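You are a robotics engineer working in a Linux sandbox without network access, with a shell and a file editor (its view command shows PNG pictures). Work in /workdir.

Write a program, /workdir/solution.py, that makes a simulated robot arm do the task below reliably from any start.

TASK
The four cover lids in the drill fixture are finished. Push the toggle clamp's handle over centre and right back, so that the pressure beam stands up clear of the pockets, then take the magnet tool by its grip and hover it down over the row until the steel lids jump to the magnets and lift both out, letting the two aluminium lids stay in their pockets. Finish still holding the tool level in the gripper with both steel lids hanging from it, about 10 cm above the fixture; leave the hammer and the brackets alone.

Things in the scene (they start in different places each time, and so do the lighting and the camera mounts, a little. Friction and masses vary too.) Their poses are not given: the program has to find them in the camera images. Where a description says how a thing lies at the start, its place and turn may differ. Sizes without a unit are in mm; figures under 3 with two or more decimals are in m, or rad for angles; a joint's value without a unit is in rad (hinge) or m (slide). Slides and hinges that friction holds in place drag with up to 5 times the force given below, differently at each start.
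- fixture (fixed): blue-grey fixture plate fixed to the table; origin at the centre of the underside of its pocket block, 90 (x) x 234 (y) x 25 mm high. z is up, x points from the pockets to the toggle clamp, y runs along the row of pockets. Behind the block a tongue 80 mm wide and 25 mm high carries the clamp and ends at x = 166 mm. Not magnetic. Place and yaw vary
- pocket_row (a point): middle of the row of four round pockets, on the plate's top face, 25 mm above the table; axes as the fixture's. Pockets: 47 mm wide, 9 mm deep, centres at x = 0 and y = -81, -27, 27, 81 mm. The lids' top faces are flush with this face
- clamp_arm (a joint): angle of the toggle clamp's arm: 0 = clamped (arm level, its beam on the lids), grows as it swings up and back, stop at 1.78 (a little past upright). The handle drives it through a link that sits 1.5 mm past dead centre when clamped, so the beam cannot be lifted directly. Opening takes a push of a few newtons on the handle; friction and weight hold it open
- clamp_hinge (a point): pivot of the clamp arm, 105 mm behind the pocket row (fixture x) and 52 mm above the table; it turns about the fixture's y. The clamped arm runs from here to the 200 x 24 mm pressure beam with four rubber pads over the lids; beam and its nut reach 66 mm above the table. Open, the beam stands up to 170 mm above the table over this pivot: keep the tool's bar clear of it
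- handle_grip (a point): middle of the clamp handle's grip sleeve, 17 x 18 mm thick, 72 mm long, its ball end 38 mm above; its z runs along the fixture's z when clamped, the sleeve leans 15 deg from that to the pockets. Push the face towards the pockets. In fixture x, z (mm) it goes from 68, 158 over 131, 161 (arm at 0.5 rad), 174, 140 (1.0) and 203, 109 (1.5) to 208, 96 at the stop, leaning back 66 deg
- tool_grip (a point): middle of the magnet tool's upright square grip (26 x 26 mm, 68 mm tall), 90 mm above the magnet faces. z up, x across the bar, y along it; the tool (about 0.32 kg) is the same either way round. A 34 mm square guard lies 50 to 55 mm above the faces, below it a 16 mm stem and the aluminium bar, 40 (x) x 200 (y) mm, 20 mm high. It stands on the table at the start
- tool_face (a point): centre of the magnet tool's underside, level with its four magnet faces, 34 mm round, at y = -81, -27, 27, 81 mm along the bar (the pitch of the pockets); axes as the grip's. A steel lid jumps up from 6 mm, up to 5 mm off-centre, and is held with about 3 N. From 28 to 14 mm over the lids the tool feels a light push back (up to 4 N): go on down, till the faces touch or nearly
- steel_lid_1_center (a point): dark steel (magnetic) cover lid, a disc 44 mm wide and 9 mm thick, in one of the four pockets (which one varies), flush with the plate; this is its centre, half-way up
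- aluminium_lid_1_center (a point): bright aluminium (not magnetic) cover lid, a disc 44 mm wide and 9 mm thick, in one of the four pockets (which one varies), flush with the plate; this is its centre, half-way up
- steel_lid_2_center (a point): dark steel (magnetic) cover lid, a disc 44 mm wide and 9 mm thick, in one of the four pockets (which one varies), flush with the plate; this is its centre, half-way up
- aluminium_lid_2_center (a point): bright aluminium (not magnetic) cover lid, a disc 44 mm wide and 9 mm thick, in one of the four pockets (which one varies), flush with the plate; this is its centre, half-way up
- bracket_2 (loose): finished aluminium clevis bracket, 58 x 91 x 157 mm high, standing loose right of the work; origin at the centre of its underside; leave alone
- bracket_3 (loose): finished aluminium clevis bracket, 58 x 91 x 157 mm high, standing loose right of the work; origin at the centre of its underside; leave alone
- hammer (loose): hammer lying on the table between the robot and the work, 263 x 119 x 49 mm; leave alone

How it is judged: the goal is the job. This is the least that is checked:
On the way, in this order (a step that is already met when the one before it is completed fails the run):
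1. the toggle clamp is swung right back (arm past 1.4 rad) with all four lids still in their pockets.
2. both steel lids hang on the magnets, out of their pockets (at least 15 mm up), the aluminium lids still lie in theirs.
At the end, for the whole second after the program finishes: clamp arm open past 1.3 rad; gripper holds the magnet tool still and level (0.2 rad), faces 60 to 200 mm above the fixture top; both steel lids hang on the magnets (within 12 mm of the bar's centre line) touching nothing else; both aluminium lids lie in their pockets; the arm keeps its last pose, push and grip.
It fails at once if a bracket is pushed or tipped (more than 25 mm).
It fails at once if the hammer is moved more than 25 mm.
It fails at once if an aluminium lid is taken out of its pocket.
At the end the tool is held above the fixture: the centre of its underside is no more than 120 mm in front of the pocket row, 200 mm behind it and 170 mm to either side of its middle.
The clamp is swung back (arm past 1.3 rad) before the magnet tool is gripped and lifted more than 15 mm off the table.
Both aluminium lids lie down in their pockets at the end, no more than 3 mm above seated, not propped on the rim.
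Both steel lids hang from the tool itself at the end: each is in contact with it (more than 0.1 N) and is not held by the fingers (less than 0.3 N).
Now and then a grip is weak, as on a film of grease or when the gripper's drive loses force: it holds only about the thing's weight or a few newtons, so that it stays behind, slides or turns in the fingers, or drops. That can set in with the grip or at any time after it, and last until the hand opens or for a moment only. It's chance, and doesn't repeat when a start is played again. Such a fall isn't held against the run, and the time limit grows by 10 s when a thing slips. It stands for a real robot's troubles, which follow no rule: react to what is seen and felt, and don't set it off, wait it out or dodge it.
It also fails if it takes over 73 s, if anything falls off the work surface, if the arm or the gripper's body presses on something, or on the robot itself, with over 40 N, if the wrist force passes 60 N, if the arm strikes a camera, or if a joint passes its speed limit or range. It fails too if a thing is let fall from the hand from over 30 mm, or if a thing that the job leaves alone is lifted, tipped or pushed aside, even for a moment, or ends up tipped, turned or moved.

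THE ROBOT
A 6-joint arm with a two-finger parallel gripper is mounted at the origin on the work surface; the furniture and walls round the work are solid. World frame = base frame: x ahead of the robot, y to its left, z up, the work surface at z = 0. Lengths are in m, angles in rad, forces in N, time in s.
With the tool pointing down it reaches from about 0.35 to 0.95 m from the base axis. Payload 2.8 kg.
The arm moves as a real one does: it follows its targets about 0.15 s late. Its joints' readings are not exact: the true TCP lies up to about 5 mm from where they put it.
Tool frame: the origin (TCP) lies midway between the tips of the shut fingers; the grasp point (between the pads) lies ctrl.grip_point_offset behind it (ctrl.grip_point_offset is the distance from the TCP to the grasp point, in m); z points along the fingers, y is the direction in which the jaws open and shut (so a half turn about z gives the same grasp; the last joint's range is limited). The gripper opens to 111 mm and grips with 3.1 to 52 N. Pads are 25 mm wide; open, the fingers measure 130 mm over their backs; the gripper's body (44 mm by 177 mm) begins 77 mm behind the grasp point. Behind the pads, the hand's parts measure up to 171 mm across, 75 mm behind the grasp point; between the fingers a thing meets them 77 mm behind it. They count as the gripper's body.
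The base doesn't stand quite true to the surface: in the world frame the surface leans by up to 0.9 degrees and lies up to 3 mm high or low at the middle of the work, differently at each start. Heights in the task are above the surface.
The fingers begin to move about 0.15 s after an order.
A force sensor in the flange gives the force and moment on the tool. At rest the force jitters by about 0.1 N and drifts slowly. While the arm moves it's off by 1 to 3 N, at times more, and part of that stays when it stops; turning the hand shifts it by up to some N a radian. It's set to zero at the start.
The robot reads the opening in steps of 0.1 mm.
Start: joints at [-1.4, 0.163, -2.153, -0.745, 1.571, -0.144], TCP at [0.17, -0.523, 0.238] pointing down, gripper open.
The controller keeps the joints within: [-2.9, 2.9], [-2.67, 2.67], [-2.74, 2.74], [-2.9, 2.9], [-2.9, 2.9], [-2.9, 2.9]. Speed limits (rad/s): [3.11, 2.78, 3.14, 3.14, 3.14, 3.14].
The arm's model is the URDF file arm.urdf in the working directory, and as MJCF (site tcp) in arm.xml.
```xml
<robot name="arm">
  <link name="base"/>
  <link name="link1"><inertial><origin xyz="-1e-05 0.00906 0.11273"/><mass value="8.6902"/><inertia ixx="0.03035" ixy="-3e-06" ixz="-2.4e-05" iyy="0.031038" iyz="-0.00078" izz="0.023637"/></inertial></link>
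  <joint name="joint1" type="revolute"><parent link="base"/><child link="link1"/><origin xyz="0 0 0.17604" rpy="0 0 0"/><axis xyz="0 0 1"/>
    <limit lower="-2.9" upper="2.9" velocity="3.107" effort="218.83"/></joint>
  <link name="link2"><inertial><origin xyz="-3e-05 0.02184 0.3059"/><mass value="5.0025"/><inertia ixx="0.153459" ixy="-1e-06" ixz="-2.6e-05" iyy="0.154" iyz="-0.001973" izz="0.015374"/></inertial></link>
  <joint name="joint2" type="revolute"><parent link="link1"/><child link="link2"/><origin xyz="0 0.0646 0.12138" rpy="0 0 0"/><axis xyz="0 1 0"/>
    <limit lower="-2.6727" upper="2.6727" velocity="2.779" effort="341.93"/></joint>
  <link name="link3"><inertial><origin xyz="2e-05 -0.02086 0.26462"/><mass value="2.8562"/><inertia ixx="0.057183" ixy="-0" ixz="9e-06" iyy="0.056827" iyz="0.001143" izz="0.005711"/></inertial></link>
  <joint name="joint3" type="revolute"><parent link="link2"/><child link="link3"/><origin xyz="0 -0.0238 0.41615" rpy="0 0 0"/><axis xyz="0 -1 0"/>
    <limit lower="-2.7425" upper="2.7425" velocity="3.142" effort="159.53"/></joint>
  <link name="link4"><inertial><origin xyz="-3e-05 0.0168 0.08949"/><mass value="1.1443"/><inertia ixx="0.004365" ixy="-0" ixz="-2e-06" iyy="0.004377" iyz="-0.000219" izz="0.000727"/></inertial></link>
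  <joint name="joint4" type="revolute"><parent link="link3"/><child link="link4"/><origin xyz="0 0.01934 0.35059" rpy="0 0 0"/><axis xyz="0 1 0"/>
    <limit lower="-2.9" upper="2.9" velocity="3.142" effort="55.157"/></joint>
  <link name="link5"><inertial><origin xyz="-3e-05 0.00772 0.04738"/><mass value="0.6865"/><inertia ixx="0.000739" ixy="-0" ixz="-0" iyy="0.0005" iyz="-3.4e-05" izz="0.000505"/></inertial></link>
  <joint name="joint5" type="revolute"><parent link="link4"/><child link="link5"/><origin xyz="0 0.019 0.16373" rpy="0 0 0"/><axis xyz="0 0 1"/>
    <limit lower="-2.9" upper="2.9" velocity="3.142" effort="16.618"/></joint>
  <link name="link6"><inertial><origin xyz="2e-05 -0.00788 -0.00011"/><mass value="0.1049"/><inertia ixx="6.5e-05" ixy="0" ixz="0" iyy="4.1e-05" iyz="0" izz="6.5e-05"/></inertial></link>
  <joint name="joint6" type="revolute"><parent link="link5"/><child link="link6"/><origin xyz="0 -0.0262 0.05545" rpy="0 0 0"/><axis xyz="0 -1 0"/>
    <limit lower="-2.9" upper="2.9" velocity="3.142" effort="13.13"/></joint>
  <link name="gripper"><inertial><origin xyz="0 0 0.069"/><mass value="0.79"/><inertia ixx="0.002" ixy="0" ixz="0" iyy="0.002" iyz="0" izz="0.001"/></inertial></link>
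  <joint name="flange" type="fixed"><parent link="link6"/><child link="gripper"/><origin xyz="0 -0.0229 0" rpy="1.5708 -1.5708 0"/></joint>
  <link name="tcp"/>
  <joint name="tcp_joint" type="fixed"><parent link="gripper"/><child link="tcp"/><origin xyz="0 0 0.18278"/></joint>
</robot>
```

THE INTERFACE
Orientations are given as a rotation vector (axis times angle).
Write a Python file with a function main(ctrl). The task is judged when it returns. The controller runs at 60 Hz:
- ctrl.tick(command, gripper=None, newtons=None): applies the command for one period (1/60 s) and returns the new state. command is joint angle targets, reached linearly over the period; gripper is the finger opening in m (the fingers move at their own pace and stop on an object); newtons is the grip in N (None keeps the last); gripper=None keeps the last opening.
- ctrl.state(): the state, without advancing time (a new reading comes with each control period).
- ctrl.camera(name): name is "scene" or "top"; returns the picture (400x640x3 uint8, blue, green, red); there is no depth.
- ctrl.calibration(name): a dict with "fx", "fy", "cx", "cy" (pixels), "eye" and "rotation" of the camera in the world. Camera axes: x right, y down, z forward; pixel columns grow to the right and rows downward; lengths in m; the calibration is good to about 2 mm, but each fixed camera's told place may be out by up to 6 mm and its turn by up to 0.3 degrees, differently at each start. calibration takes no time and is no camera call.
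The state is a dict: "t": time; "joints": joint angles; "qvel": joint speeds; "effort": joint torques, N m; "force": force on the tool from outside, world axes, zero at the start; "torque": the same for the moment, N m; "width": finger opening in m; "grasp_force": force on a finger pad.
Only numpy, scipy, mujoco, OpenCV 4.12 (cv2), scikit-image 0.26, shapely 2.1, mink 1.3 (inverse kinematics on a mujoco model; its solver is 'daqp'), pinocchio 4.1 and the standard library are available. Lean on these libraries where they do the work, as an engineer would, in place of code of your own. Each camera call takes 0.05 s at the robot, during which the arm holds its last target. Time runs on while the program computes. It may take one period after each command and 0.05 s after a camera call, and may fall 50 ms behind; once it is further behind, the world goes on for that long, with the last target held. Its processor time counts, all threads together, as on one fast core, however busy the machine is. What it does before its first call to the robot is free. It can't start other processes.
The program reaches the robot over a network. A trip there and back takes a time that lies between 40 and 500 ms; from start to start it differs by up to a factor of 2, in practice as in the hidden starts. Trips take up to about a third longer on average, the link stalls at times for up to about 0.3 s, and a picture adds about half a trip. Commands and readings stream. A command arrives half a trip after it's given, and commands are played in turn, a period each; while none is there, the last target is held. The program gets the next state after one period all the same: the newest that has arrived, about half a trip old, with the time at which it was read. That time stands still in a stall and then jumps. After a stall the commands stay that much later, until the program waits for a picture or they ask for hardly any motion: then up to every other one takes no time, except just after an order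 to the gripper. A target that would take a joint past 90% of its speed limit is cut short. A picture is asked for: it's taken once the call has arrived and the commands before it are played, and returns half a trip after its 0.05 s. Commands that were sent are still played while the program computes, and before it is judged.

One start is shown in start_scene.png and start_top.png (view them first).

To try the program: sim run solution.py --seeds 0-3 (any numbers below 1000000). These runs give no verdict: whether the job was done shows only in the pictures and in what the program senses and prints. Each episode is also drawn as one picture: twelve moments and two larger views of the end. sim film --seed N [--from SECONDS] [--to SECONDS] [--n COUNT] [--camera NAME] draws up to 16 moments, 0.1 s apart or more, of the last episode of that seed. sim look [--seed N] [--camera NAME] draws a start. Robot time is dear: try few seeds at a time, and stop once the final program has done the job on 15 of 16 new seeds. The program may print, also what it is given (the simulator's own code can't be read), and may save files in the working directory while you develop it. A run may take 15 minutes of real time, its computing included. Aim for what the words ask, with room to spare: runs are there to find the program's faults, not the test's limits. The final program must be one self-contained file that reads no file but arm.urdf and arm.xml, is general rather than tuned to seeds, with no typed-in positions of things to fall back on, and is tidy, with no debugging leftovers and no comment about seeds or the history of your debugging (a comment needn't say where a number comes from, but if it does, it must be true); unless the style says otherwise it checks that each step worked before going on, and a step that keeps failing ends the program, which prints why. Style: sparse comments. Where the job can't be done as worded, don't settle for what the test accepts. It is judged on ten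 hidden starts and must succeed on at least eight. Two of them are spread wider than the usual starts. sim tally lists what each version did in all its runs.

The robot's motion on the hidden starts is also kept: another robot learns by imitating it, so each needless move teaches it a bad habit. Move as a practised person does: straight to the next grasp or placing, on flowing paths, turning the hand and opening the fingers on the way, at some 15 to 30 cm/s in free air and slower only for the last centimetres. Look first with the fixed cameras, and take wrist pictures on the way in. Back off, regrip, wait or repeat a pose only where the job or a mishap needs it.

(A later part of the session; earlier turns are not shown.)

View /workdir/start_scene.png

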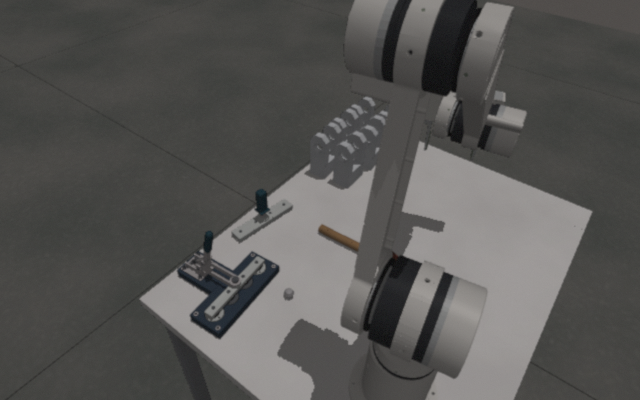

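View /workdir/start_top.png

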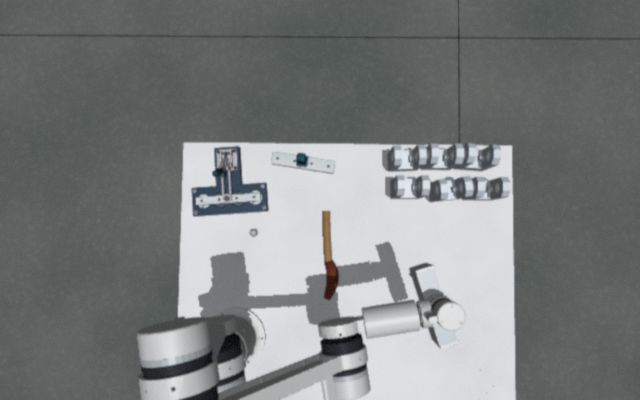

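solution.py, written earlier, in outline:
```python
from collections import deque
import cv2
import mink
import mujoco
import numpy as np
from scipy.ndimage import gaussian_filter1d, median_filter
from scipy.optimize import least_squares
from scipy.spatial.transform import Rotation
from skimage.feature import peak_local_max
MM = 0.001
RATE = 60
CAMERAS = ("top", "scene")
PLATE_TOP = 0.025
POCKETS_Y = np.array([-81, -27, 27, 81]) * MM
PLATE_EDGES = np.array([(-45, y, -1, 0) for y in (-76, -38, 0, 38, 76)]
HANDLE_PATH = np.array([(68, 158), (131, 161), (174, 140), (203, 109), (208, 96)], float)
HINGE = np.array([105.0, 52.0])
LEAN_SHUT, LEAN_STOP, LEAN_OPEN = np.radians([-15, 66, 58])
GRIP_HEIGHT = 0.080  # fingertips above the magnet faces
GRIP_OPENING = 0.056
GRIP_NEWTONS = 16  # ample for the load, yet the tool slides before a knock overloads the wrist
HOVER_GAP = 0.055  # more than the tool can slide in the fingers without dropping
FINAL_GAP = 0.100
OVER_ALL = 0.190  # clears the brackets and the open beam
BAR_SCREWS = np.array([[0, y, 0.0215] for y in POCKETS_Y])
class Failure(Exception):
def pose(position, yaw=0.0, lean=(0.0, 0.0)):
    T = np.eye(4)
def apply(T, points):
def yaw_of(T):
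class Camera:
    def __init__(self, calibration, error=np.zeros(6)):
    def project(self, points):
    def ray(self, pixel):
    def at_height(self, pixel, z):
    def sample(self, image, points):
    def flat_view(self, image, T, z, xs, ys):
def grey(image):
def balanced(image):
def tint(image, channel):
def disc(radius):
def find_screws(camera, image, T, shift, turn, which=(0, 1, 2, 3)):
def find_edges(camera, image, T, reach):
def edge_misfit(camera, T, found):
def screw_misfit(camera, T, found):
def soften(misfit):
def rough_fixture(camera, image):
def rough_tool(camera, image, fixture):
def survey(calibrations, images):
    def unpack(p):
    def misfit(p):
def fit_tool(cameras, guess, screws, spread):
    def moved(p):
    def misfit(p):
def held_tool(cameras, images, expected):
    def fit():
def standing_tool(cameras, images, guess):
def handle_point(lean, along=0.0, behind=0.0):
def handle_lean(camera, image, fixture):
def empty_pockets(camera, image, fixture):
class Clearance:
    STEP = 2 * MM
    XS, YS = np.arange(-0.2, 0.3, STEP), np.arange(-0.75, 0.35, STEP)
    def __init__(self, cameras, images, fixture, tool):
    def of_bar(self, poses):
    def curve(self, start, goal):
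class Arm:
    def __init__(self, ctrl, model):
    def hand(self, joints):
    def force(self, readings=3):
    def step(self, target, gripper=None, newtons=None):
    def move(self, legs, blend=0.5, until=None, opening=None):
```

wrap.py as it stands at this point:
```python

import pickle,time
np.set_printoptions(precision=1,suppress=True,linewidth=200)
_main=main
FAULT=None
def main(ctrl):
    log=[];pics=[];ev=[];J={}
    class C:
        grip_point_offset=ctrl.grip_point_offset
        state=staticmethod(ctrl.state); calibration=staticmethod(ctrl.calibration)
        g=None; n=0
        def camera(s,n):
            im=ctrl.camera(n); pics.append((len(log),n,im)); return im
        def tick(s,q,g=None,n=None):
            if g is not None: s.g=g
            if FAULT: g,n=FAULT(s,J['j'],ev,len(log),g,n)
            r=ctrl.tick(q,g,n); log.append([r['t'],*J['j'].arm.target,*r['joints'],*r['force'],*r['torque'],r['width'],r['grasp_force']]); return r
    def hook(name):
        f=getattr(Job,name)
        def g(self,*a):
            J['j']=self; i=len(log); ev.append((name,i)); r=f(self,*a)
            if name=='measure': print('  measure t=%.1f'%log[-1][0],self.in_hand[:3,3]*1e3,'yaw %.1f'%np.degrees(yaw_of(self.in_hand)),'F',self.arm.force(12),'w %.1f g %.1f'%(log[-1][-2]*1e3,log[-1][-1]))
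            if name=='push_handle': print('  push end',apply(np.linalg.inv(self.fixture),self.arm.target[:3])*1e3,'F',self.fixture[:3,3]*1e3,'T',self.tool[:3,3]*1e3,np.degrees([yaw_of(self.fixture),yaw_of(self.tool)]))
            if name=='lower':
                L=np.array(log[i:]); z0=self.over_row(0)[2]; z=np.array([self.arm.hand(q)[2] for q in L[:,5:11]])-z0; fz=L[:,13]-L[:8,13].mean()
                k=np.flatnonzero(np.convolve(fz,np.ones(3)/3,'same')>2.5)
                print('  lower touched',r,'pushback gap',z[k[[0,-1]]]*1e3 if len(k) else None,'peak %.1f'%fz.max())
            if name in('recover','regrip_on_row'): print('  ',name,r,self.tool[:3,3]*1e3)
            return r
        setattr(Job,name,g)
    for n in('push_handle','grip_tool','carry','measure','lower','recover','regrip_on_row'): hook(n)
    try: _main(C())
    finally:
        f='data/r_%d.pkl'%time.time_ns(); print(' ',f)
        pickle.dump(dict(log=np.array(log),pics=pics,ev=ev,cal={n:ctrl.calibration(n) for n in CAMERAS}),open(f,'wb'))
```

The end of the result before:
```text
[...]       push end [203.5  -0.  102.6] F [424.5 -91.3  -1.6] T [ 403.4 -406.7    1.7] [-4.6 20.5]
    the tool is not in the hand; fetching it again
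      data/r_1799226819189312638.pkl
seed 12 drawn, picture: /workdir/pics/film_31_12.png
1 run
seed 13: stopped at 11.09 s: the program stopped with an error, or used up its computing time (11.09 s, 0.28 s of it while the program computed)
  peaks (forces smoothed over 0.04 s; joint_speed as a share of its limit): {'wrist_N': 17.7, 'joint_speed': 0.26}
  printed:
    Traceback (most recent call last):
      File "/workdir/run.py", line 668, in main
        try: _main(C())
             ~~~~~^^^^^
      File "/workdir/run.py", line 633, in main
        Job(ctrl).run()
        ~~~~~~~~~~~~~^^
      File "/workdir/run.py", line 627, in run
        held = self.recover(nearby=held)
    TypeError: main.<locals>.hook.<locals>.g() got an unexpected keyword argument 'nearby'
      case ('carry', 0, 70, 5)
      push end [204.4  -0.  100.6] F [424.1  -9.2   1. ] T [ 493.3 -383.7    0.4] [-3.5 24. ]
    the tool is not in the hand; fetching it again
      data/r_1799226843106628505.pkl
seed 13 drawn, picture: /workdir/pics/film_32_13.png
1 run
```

```bash
cd /workdir; sed -i 's/def g(self,\*a):/def g(self,*a,**kw):/; s/r=f(self,\*a)/r=f(self,*a,**kw)/' wrap.py; wc -l solution.py; grep -n "^def \|^class " solution.py | wc -l; python -c "
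import cv2,numpy as np
f=['28_7','28_8','28_9','30_10','30_11','32_13']
I=[cv2.imread('pics/film_%s.png'%k)[780:1125,680:1130] for k in f]
cv2.imwrite('a.png',np.vstack([np.hstack(I[:3]),np.hstack(I[3:])]))"
```

View /workdir/a.png

```text
636 solution.py
29
```

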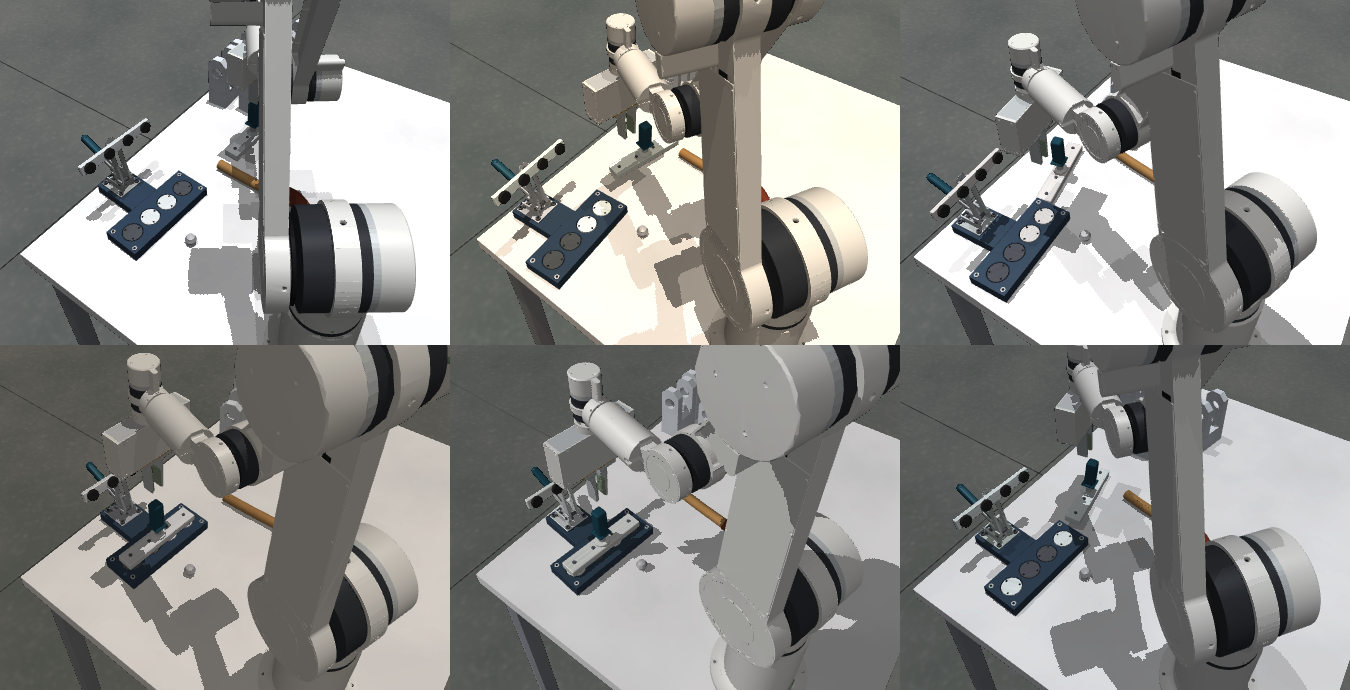

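```bash
cd /workdir; mk(){ (cat solution.py wrap.py fault.py; echo "CASES=$1") > run.py; }
mk "[('carry',0,75,25)]"; sim run run.py --seeds 7-9;  mk "[('lower',0,140,25)]"; sim run run.py --seeds 10; mk "[('carry',0,2,60)]"; sim run run.py --seeds 12;  mk "[('carry',0,70,3)]"; sim run run.py --seeds 13
```

```text
seed 7: stopped at 16.52 s: the force at the wrist passed 60 N (16.52 s, 0.26 s of it while the program computed)
  peaks (forces smoothed over 0.04 s; joint_speed as a share of its limit): {'wrist_N': 60.46, 'joint_speed': 0.31}
  printed:
      case ('carry', 0, 75, 25)
      push end [203.5   0.  102.7] F [427.6 -64.6   2. ] T [ 392.8 -416.4   -1.5] [-3.8 -3. ]
    the tool is not in the hand; fetching it again
       recover False [ 391.5 -271.7    1. ]
    the tool is not in the hand; fetching it again
      data/r_1799226911748944902.pkl
seed 8: ran (26.01 s, 0.25 s of it while the program computed)
  peaks (forces smoothed over 0.04 s; joint_speed as a share of its limit): {'wrist_N': 23.47, 'joint_speed': 0.26}
  printed:
      case ('carry', 0, 75, 25)
      push end [205.4   0.   98.3] F [429.3  45.1   1.1] T [ 482.4 -355.2    2.8] [  3.8 -22.4]
    the tool is not in the hand; fetching it again
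       recover True [ 461.1 -187.9    2.8]
      measure t=21.1 [  0.5  -0.4 -79.5] yaw 0.2 F [10.7  1.4 -3.6] w 26.0 g 16.0
      lower touched None pushback gap [29.2 14.9] peak 6.5
      measure t=24.7 [ -0.7  -0.1 -79.3] yaw 0.0 F [10.2  0.9 -5.3] w 26.0 g 16.0
    done: the tool is held over the fixture and both steel lids are out
      data/r_1799226930015372607.pkl
seed 9: ran (25.4 s, 0.23 s of it while the program computed)
  peaks (forces smoothed over 0.04 s; joint_speed as a share of its limit): {'wrist_N': 19.62, 'joint_speed': 0.27}
  printed:
      case ('carry', 0, 75, 25)
      push end [205.1   0.   99. ] F [424.4  46.9  -1.3] T [ 545.  -257.6    0.1] [ 3.7 19.4]
    the tool is not in the hand; fetching it again
       recover True [ 470.7 -116.9   -0.2]
      measure t=20.1 [ -3.    2.3 -64.7] yaw -0.0 F [-2.5  5.1 -4.5] w 26.0 g 16.0
      lower touched None pushback gap [26.9 12.5] peak 7.1
      measure t=24.0 [ -4.    3.4 -63.4] yaw -0.1 F [-2.1  5.  -5.9] w 26.0 g 16.0
    done: the tool is held over the fixture and both steel lids are out
      data/r_1799226928224987716.pkl
seed 7 drawn, picture: /workdir/pics/film_35_7.png
seed 8 drawn, picture: /workdir/pics/film_35_8.png
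seed 9 drawn, picture: /workdir/pics/film_35_9.png
3 run
seed 10: ran (21.76 s, 0.24 s of it while the program computed)
  peaks (forces smoothed over 0.04 s; joint_speed as a share of its limit): {'wrist_N': 27.21, 'joint_speed': 0.25}
  printed:
      case ('lower', 0, 140, 25)
      push end [205.1   0.   99. ] F [429.  -60.2   0.8] T [ 439.1 -343.2   -0.2] [ -5.  -14.5]
      measure t=12.3 [  0.6   3.2 -80.2] yaw -0.2 F [ 1.  -3.3 -4.7] w 26.0 g 16.0
      lower touched None pushback gap [28.5 13.7] peak 7.1
      measure t=15.9 [  0.6   3.2 -80.2] yaw -0.2 F [ 1.  -3.1  0.3] w 0.4 g 0.0
    the tool is not in the hand; fetching it again
       recover True [427.7 -60.   25.7]
      measure t=20.4 [ -0.5   2.6 -78.7] yaw -0.4 F [ 0.8 -3.7 -6.1] w 26.0 g 16.0
    done: the tool is held over the fixture and both steel lids are out
      data/r_1799226977065402899.pkl
seed 10 drawn, picture: /workdir/pics/film_36_10.png
1 run
seed 12: ran (21.24 s, 0.25 s of it while the program computed)
  peaks (forces smoothed over 0.04 s; joint_speed as a share of its limit): {'wrist_N': 24.06, 'joint_speed': 0.27}
  printed:
      case ('carry', 0, 2, 60)
      push end [203.5  -0.  102.6] F [424.5 -91.3  -1.6] T [ 403.4 -406.7    1.7] [-4.6 20.5]
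    the tool is not in the hand; fetching it again
       recover True [ 400.6 -401.5    1.4]
      measure t=16.2 [  0.9   1.7 -80.8] yaw 0.2 F [ 1.2 -1.9 -4.8] w 26.0 g 16.0
      lower touched None pushback gap [29.  15.1] peak 6.1
      measure t=19.9 [  1.1   1.8 -81. ] yaw 0.1 F [ 1.5 -1.5 -6.1] w 26.0 g 16.0
    done: the tool is held over the fixture and both steel lids are out
      data/r_1799227021405148414.pkl
seed 12 drawn, picture: /workdir/pics/film_37_12.png
1 run
seed 13: ran (34.09 s, 0.28 s of it while the program computed)
  peaks (forces smoothed over 0.04 s; joint_speed as a share of its limit): {'wrist_N': 33.92, 'joint_speed': 0.26}
  printed:
      case ('carry', 0, 70, 3)
      push end [204.4  -0.  100.6] F [424.1  -9.2   1. ] T [ 493.3 -383.7    0.4] [-3.5 24. ]
      measure t=13.0 [ -4.1  -3.  -95.9] yaw 1.9 F [ 2.7 -5.5 -3.9] w 25.6 g 16.0
      lower touched None pushback gap [33.9 19. ] peak 19.1
       regrip_on_row True [424.2  -9.2  26. ]
      measure t=17.9 [  0.   0. -80.] yaw 0.0 F [ 2.3 -4.4 -4.3] w 25.7 g 16.0
    0 of the 2 steel lids came out
      lower touched None pushback gap [-0.6 -0.8] peak 13.5
      measure t=23.0 [  0.   0. -80.] yaw 0.0 F [ 2.3 -4.3 -4.7] w 25.7 g 16.0
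    0 of the 2 steel lids came out
      lower touched None pushback gap [-0.5 -0.9] peak 11.8
      measure t=28.0 [  0.   0. -80.] yaw 0.0 F [ 2.4 -4.5 -4.5] w 25.7 g 16.0
    0 of the 2 steel lids came out
      lower touched None pushback gap [-0.7 -0.9] peak 11.3
      measure t=32.7 [  0.   0. -80.] yaw 0.0 F [ 2.7 -4.4 -4.6] w 25.7 g 16.0
    0 of the 2 steel lids came out
    stopped: the steel lids could not be lifted out with a secure grip
      data/r_1799227094935523477.pkl
seed 13 drawn, picture: /workdir/pics/film_38_13.png
1 run
```

```bash
cd /workdir; python -c "
import cv2,numpy as np,pickle
a=pickle.load(open('data/r_1799226911748944902.pkl','rb'))['pics'];b=pickle.load(open('data/r_1799227094935523477.pkl','rb'))['pics']
c=pickle.load(open('data/r_1799226928224987716.pkl','rb'))['pics']
print([(i,n) for i,n,_ in a])
def f(p): return cv2.resize(p[2][100:260,180:380] if p[1]=='top' else p[2][160:320,160:360]*1.6,None,fx=2.4,fy=2.4,interpolation=cv2.INTER_CUBIC)
cv2.imwrite('a.png',np.vstack([np.hstack([f(p) for p in a[3:7]]),np.hstack([f(p) for p in b[3:7]]),np.hstack([f(p) for p in c[5:9]])]))"; sim film --seed 7 --from 15 --to 16.5 --n 8
```

View /workdir/a.png

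View /workdir/pics/film_38_13.png

```text
picture: /workdir/pics/part_0_7.png
Traceback (most recent call last):
  File "<string>", line 3, in <module>
    a=pickle.load(open('data/r_1799226911748944902.pkl','rb'))['pics'];b=pickle.load(open('data/r_1799227094935523477.pkl','rb'))['pics']
                  ~~~~^^^^^^^^^^^^^^^^^^^^^^^^^^^^^^^^^^^^^^^
FileNotFoundError: [Errno 2] No such file or directory: 'data/r_1799226911748944902.pkl'
```

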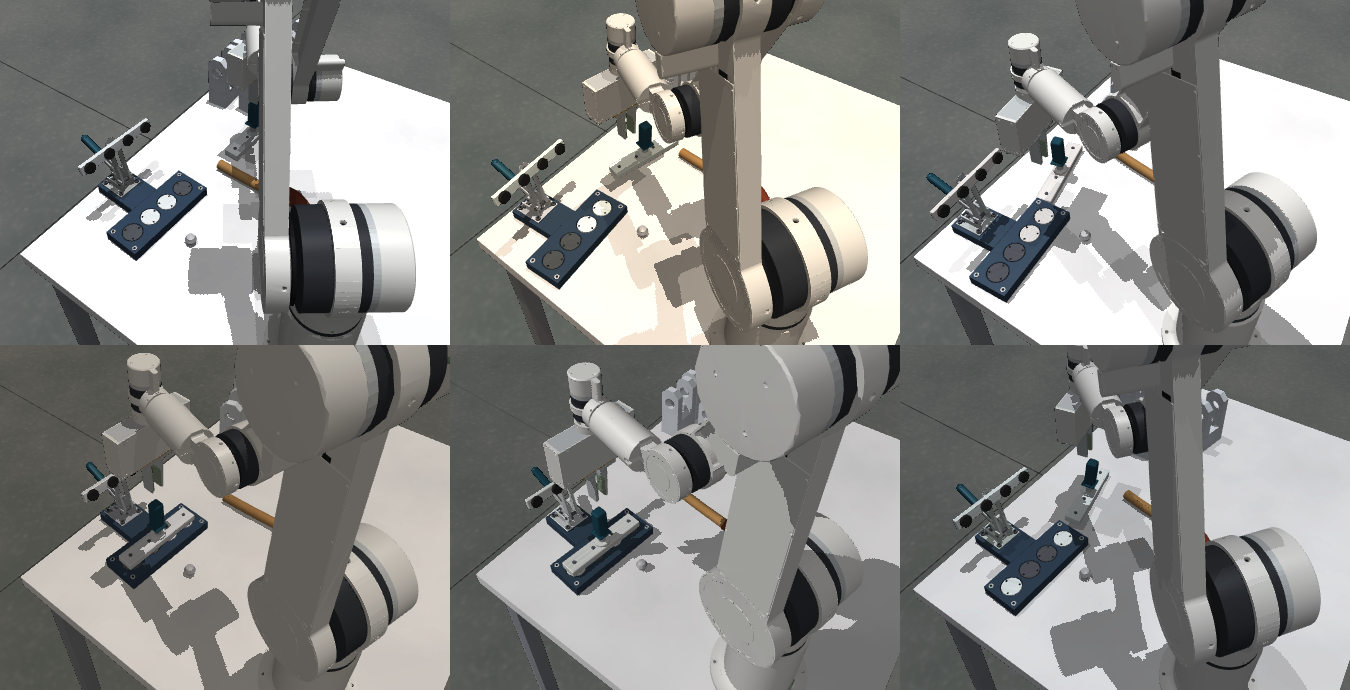

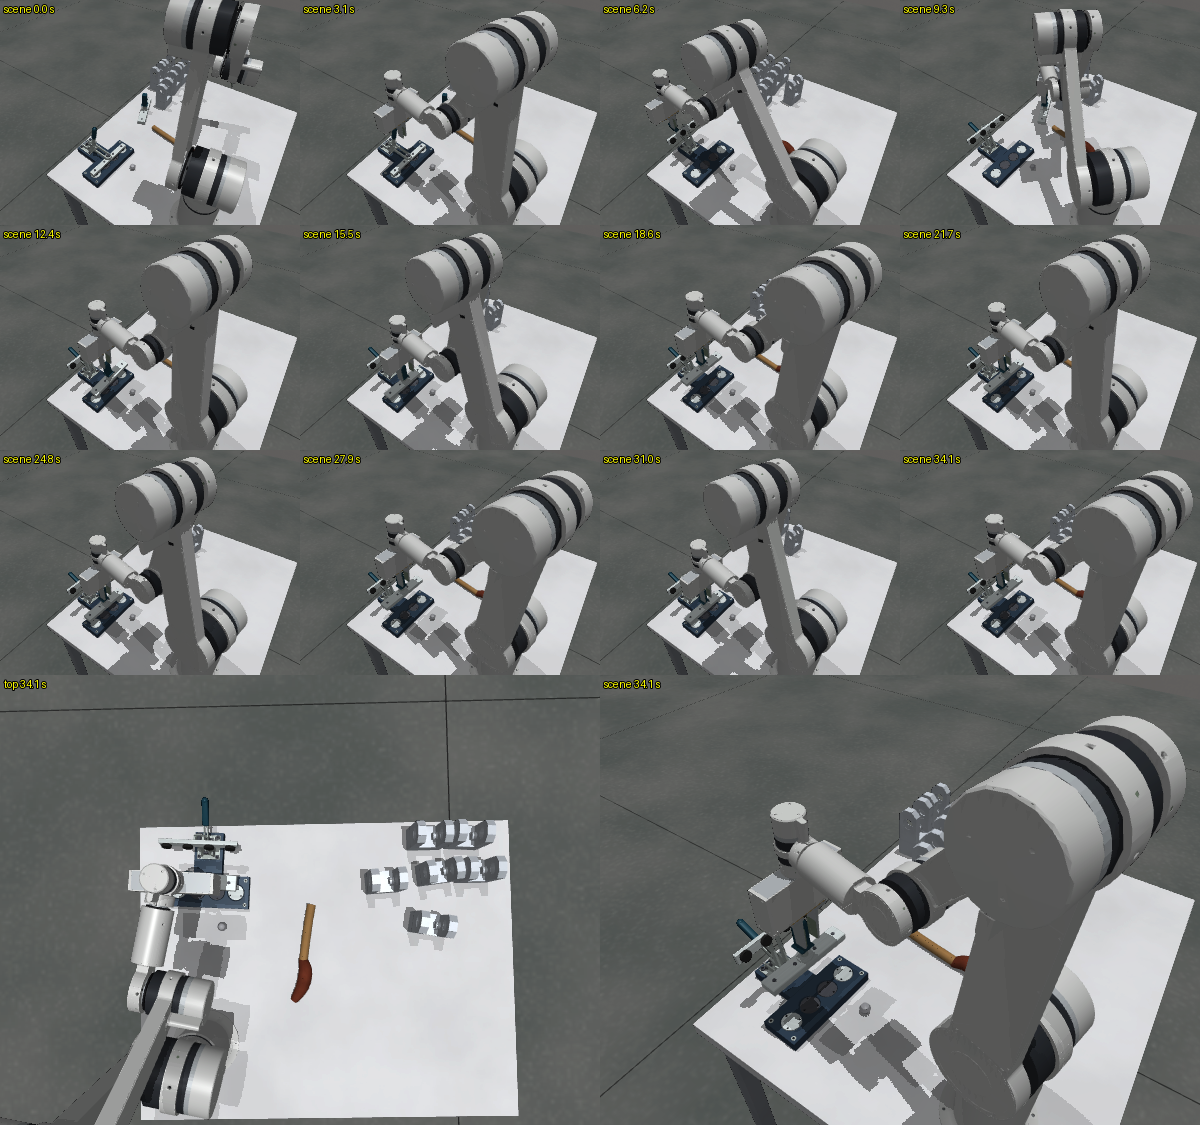

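```bash
cd /workdir; python -c "
import cv2,numpy as np,pickle
from solution import *
e=pickle.load(open('data/r_1799227094935523477.pkl','rb'));b=e['pics']
c,F,T=survey(e['cal'],{n:im for _,n,im in b[:2]})
for k,h in((4,.08-.016),(6,.125)):
  for s in (0,.02,.04): print(k,s,find_screws(c['scene'],b[k][2],F@pose([0,0,h-s]),13,.03))
  print(find_screws(c['scene'],b[k][2],F@pose([0,0,h]),40,.2))
c=pickle.load(open('data/r_1799226928224987716.pkl','rb'))['pics']
def f(p): return cv2.resize(p[2][100:260,160:360] if p[1]=='top' else p[2][170:330,160:360]*1.6,None,fx=2.4,fy=2.4,interpolation=cv2.INTER_CUBIC)
cv2.imwrite('a.png',np.vstack([np.hstack([f(p) for p in b[3:7]]),np.hstack([f(p) for p in c[5:9]])]))"
```

View /workdir/a.png

View /workdir/pics/film_35_7.png

```text
4 0 (np.float32(0.5900665), {2: array([232.39623991, 278.51820084]), 3: array([216.15305858, 295.08770989])})
4 0.02 (np.float32(0.5779247), {2: array([232.39924135, 278.52272805]), 3: array([216.15102567, 295.08986417])})
4 0.04 (np.float32(0.17529821), {0: array([270.05271286, 259.12154712])})
(np.float32(0.79680514), {0: array([262.5131872 , 247.85703696]), 2: array([232.39623987, 278.51820085]), 3: array([216.15305858, 295.08770989])})
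6 0 (np.float32(0.091974534), {2: array([230.16382529, 263.71585169])})
6 0.02 (np.float32(0.09396901), {2: array([230.1510327 , 263.71747354])})
6 0.04 (np.float32(0.06526452), {})
(np.float32(0.8856451), {0: array([253.28953327, 229.12917747]), 2: array([219.40231213, 256.14769413]), 3: array([200.79665859, 270.87127169])})
[ WARN:0@0.913] global loadsave.cpp:1063 imwrite_ Unsupported depth image for selected encoder is fallbacked to CV_8U.
```

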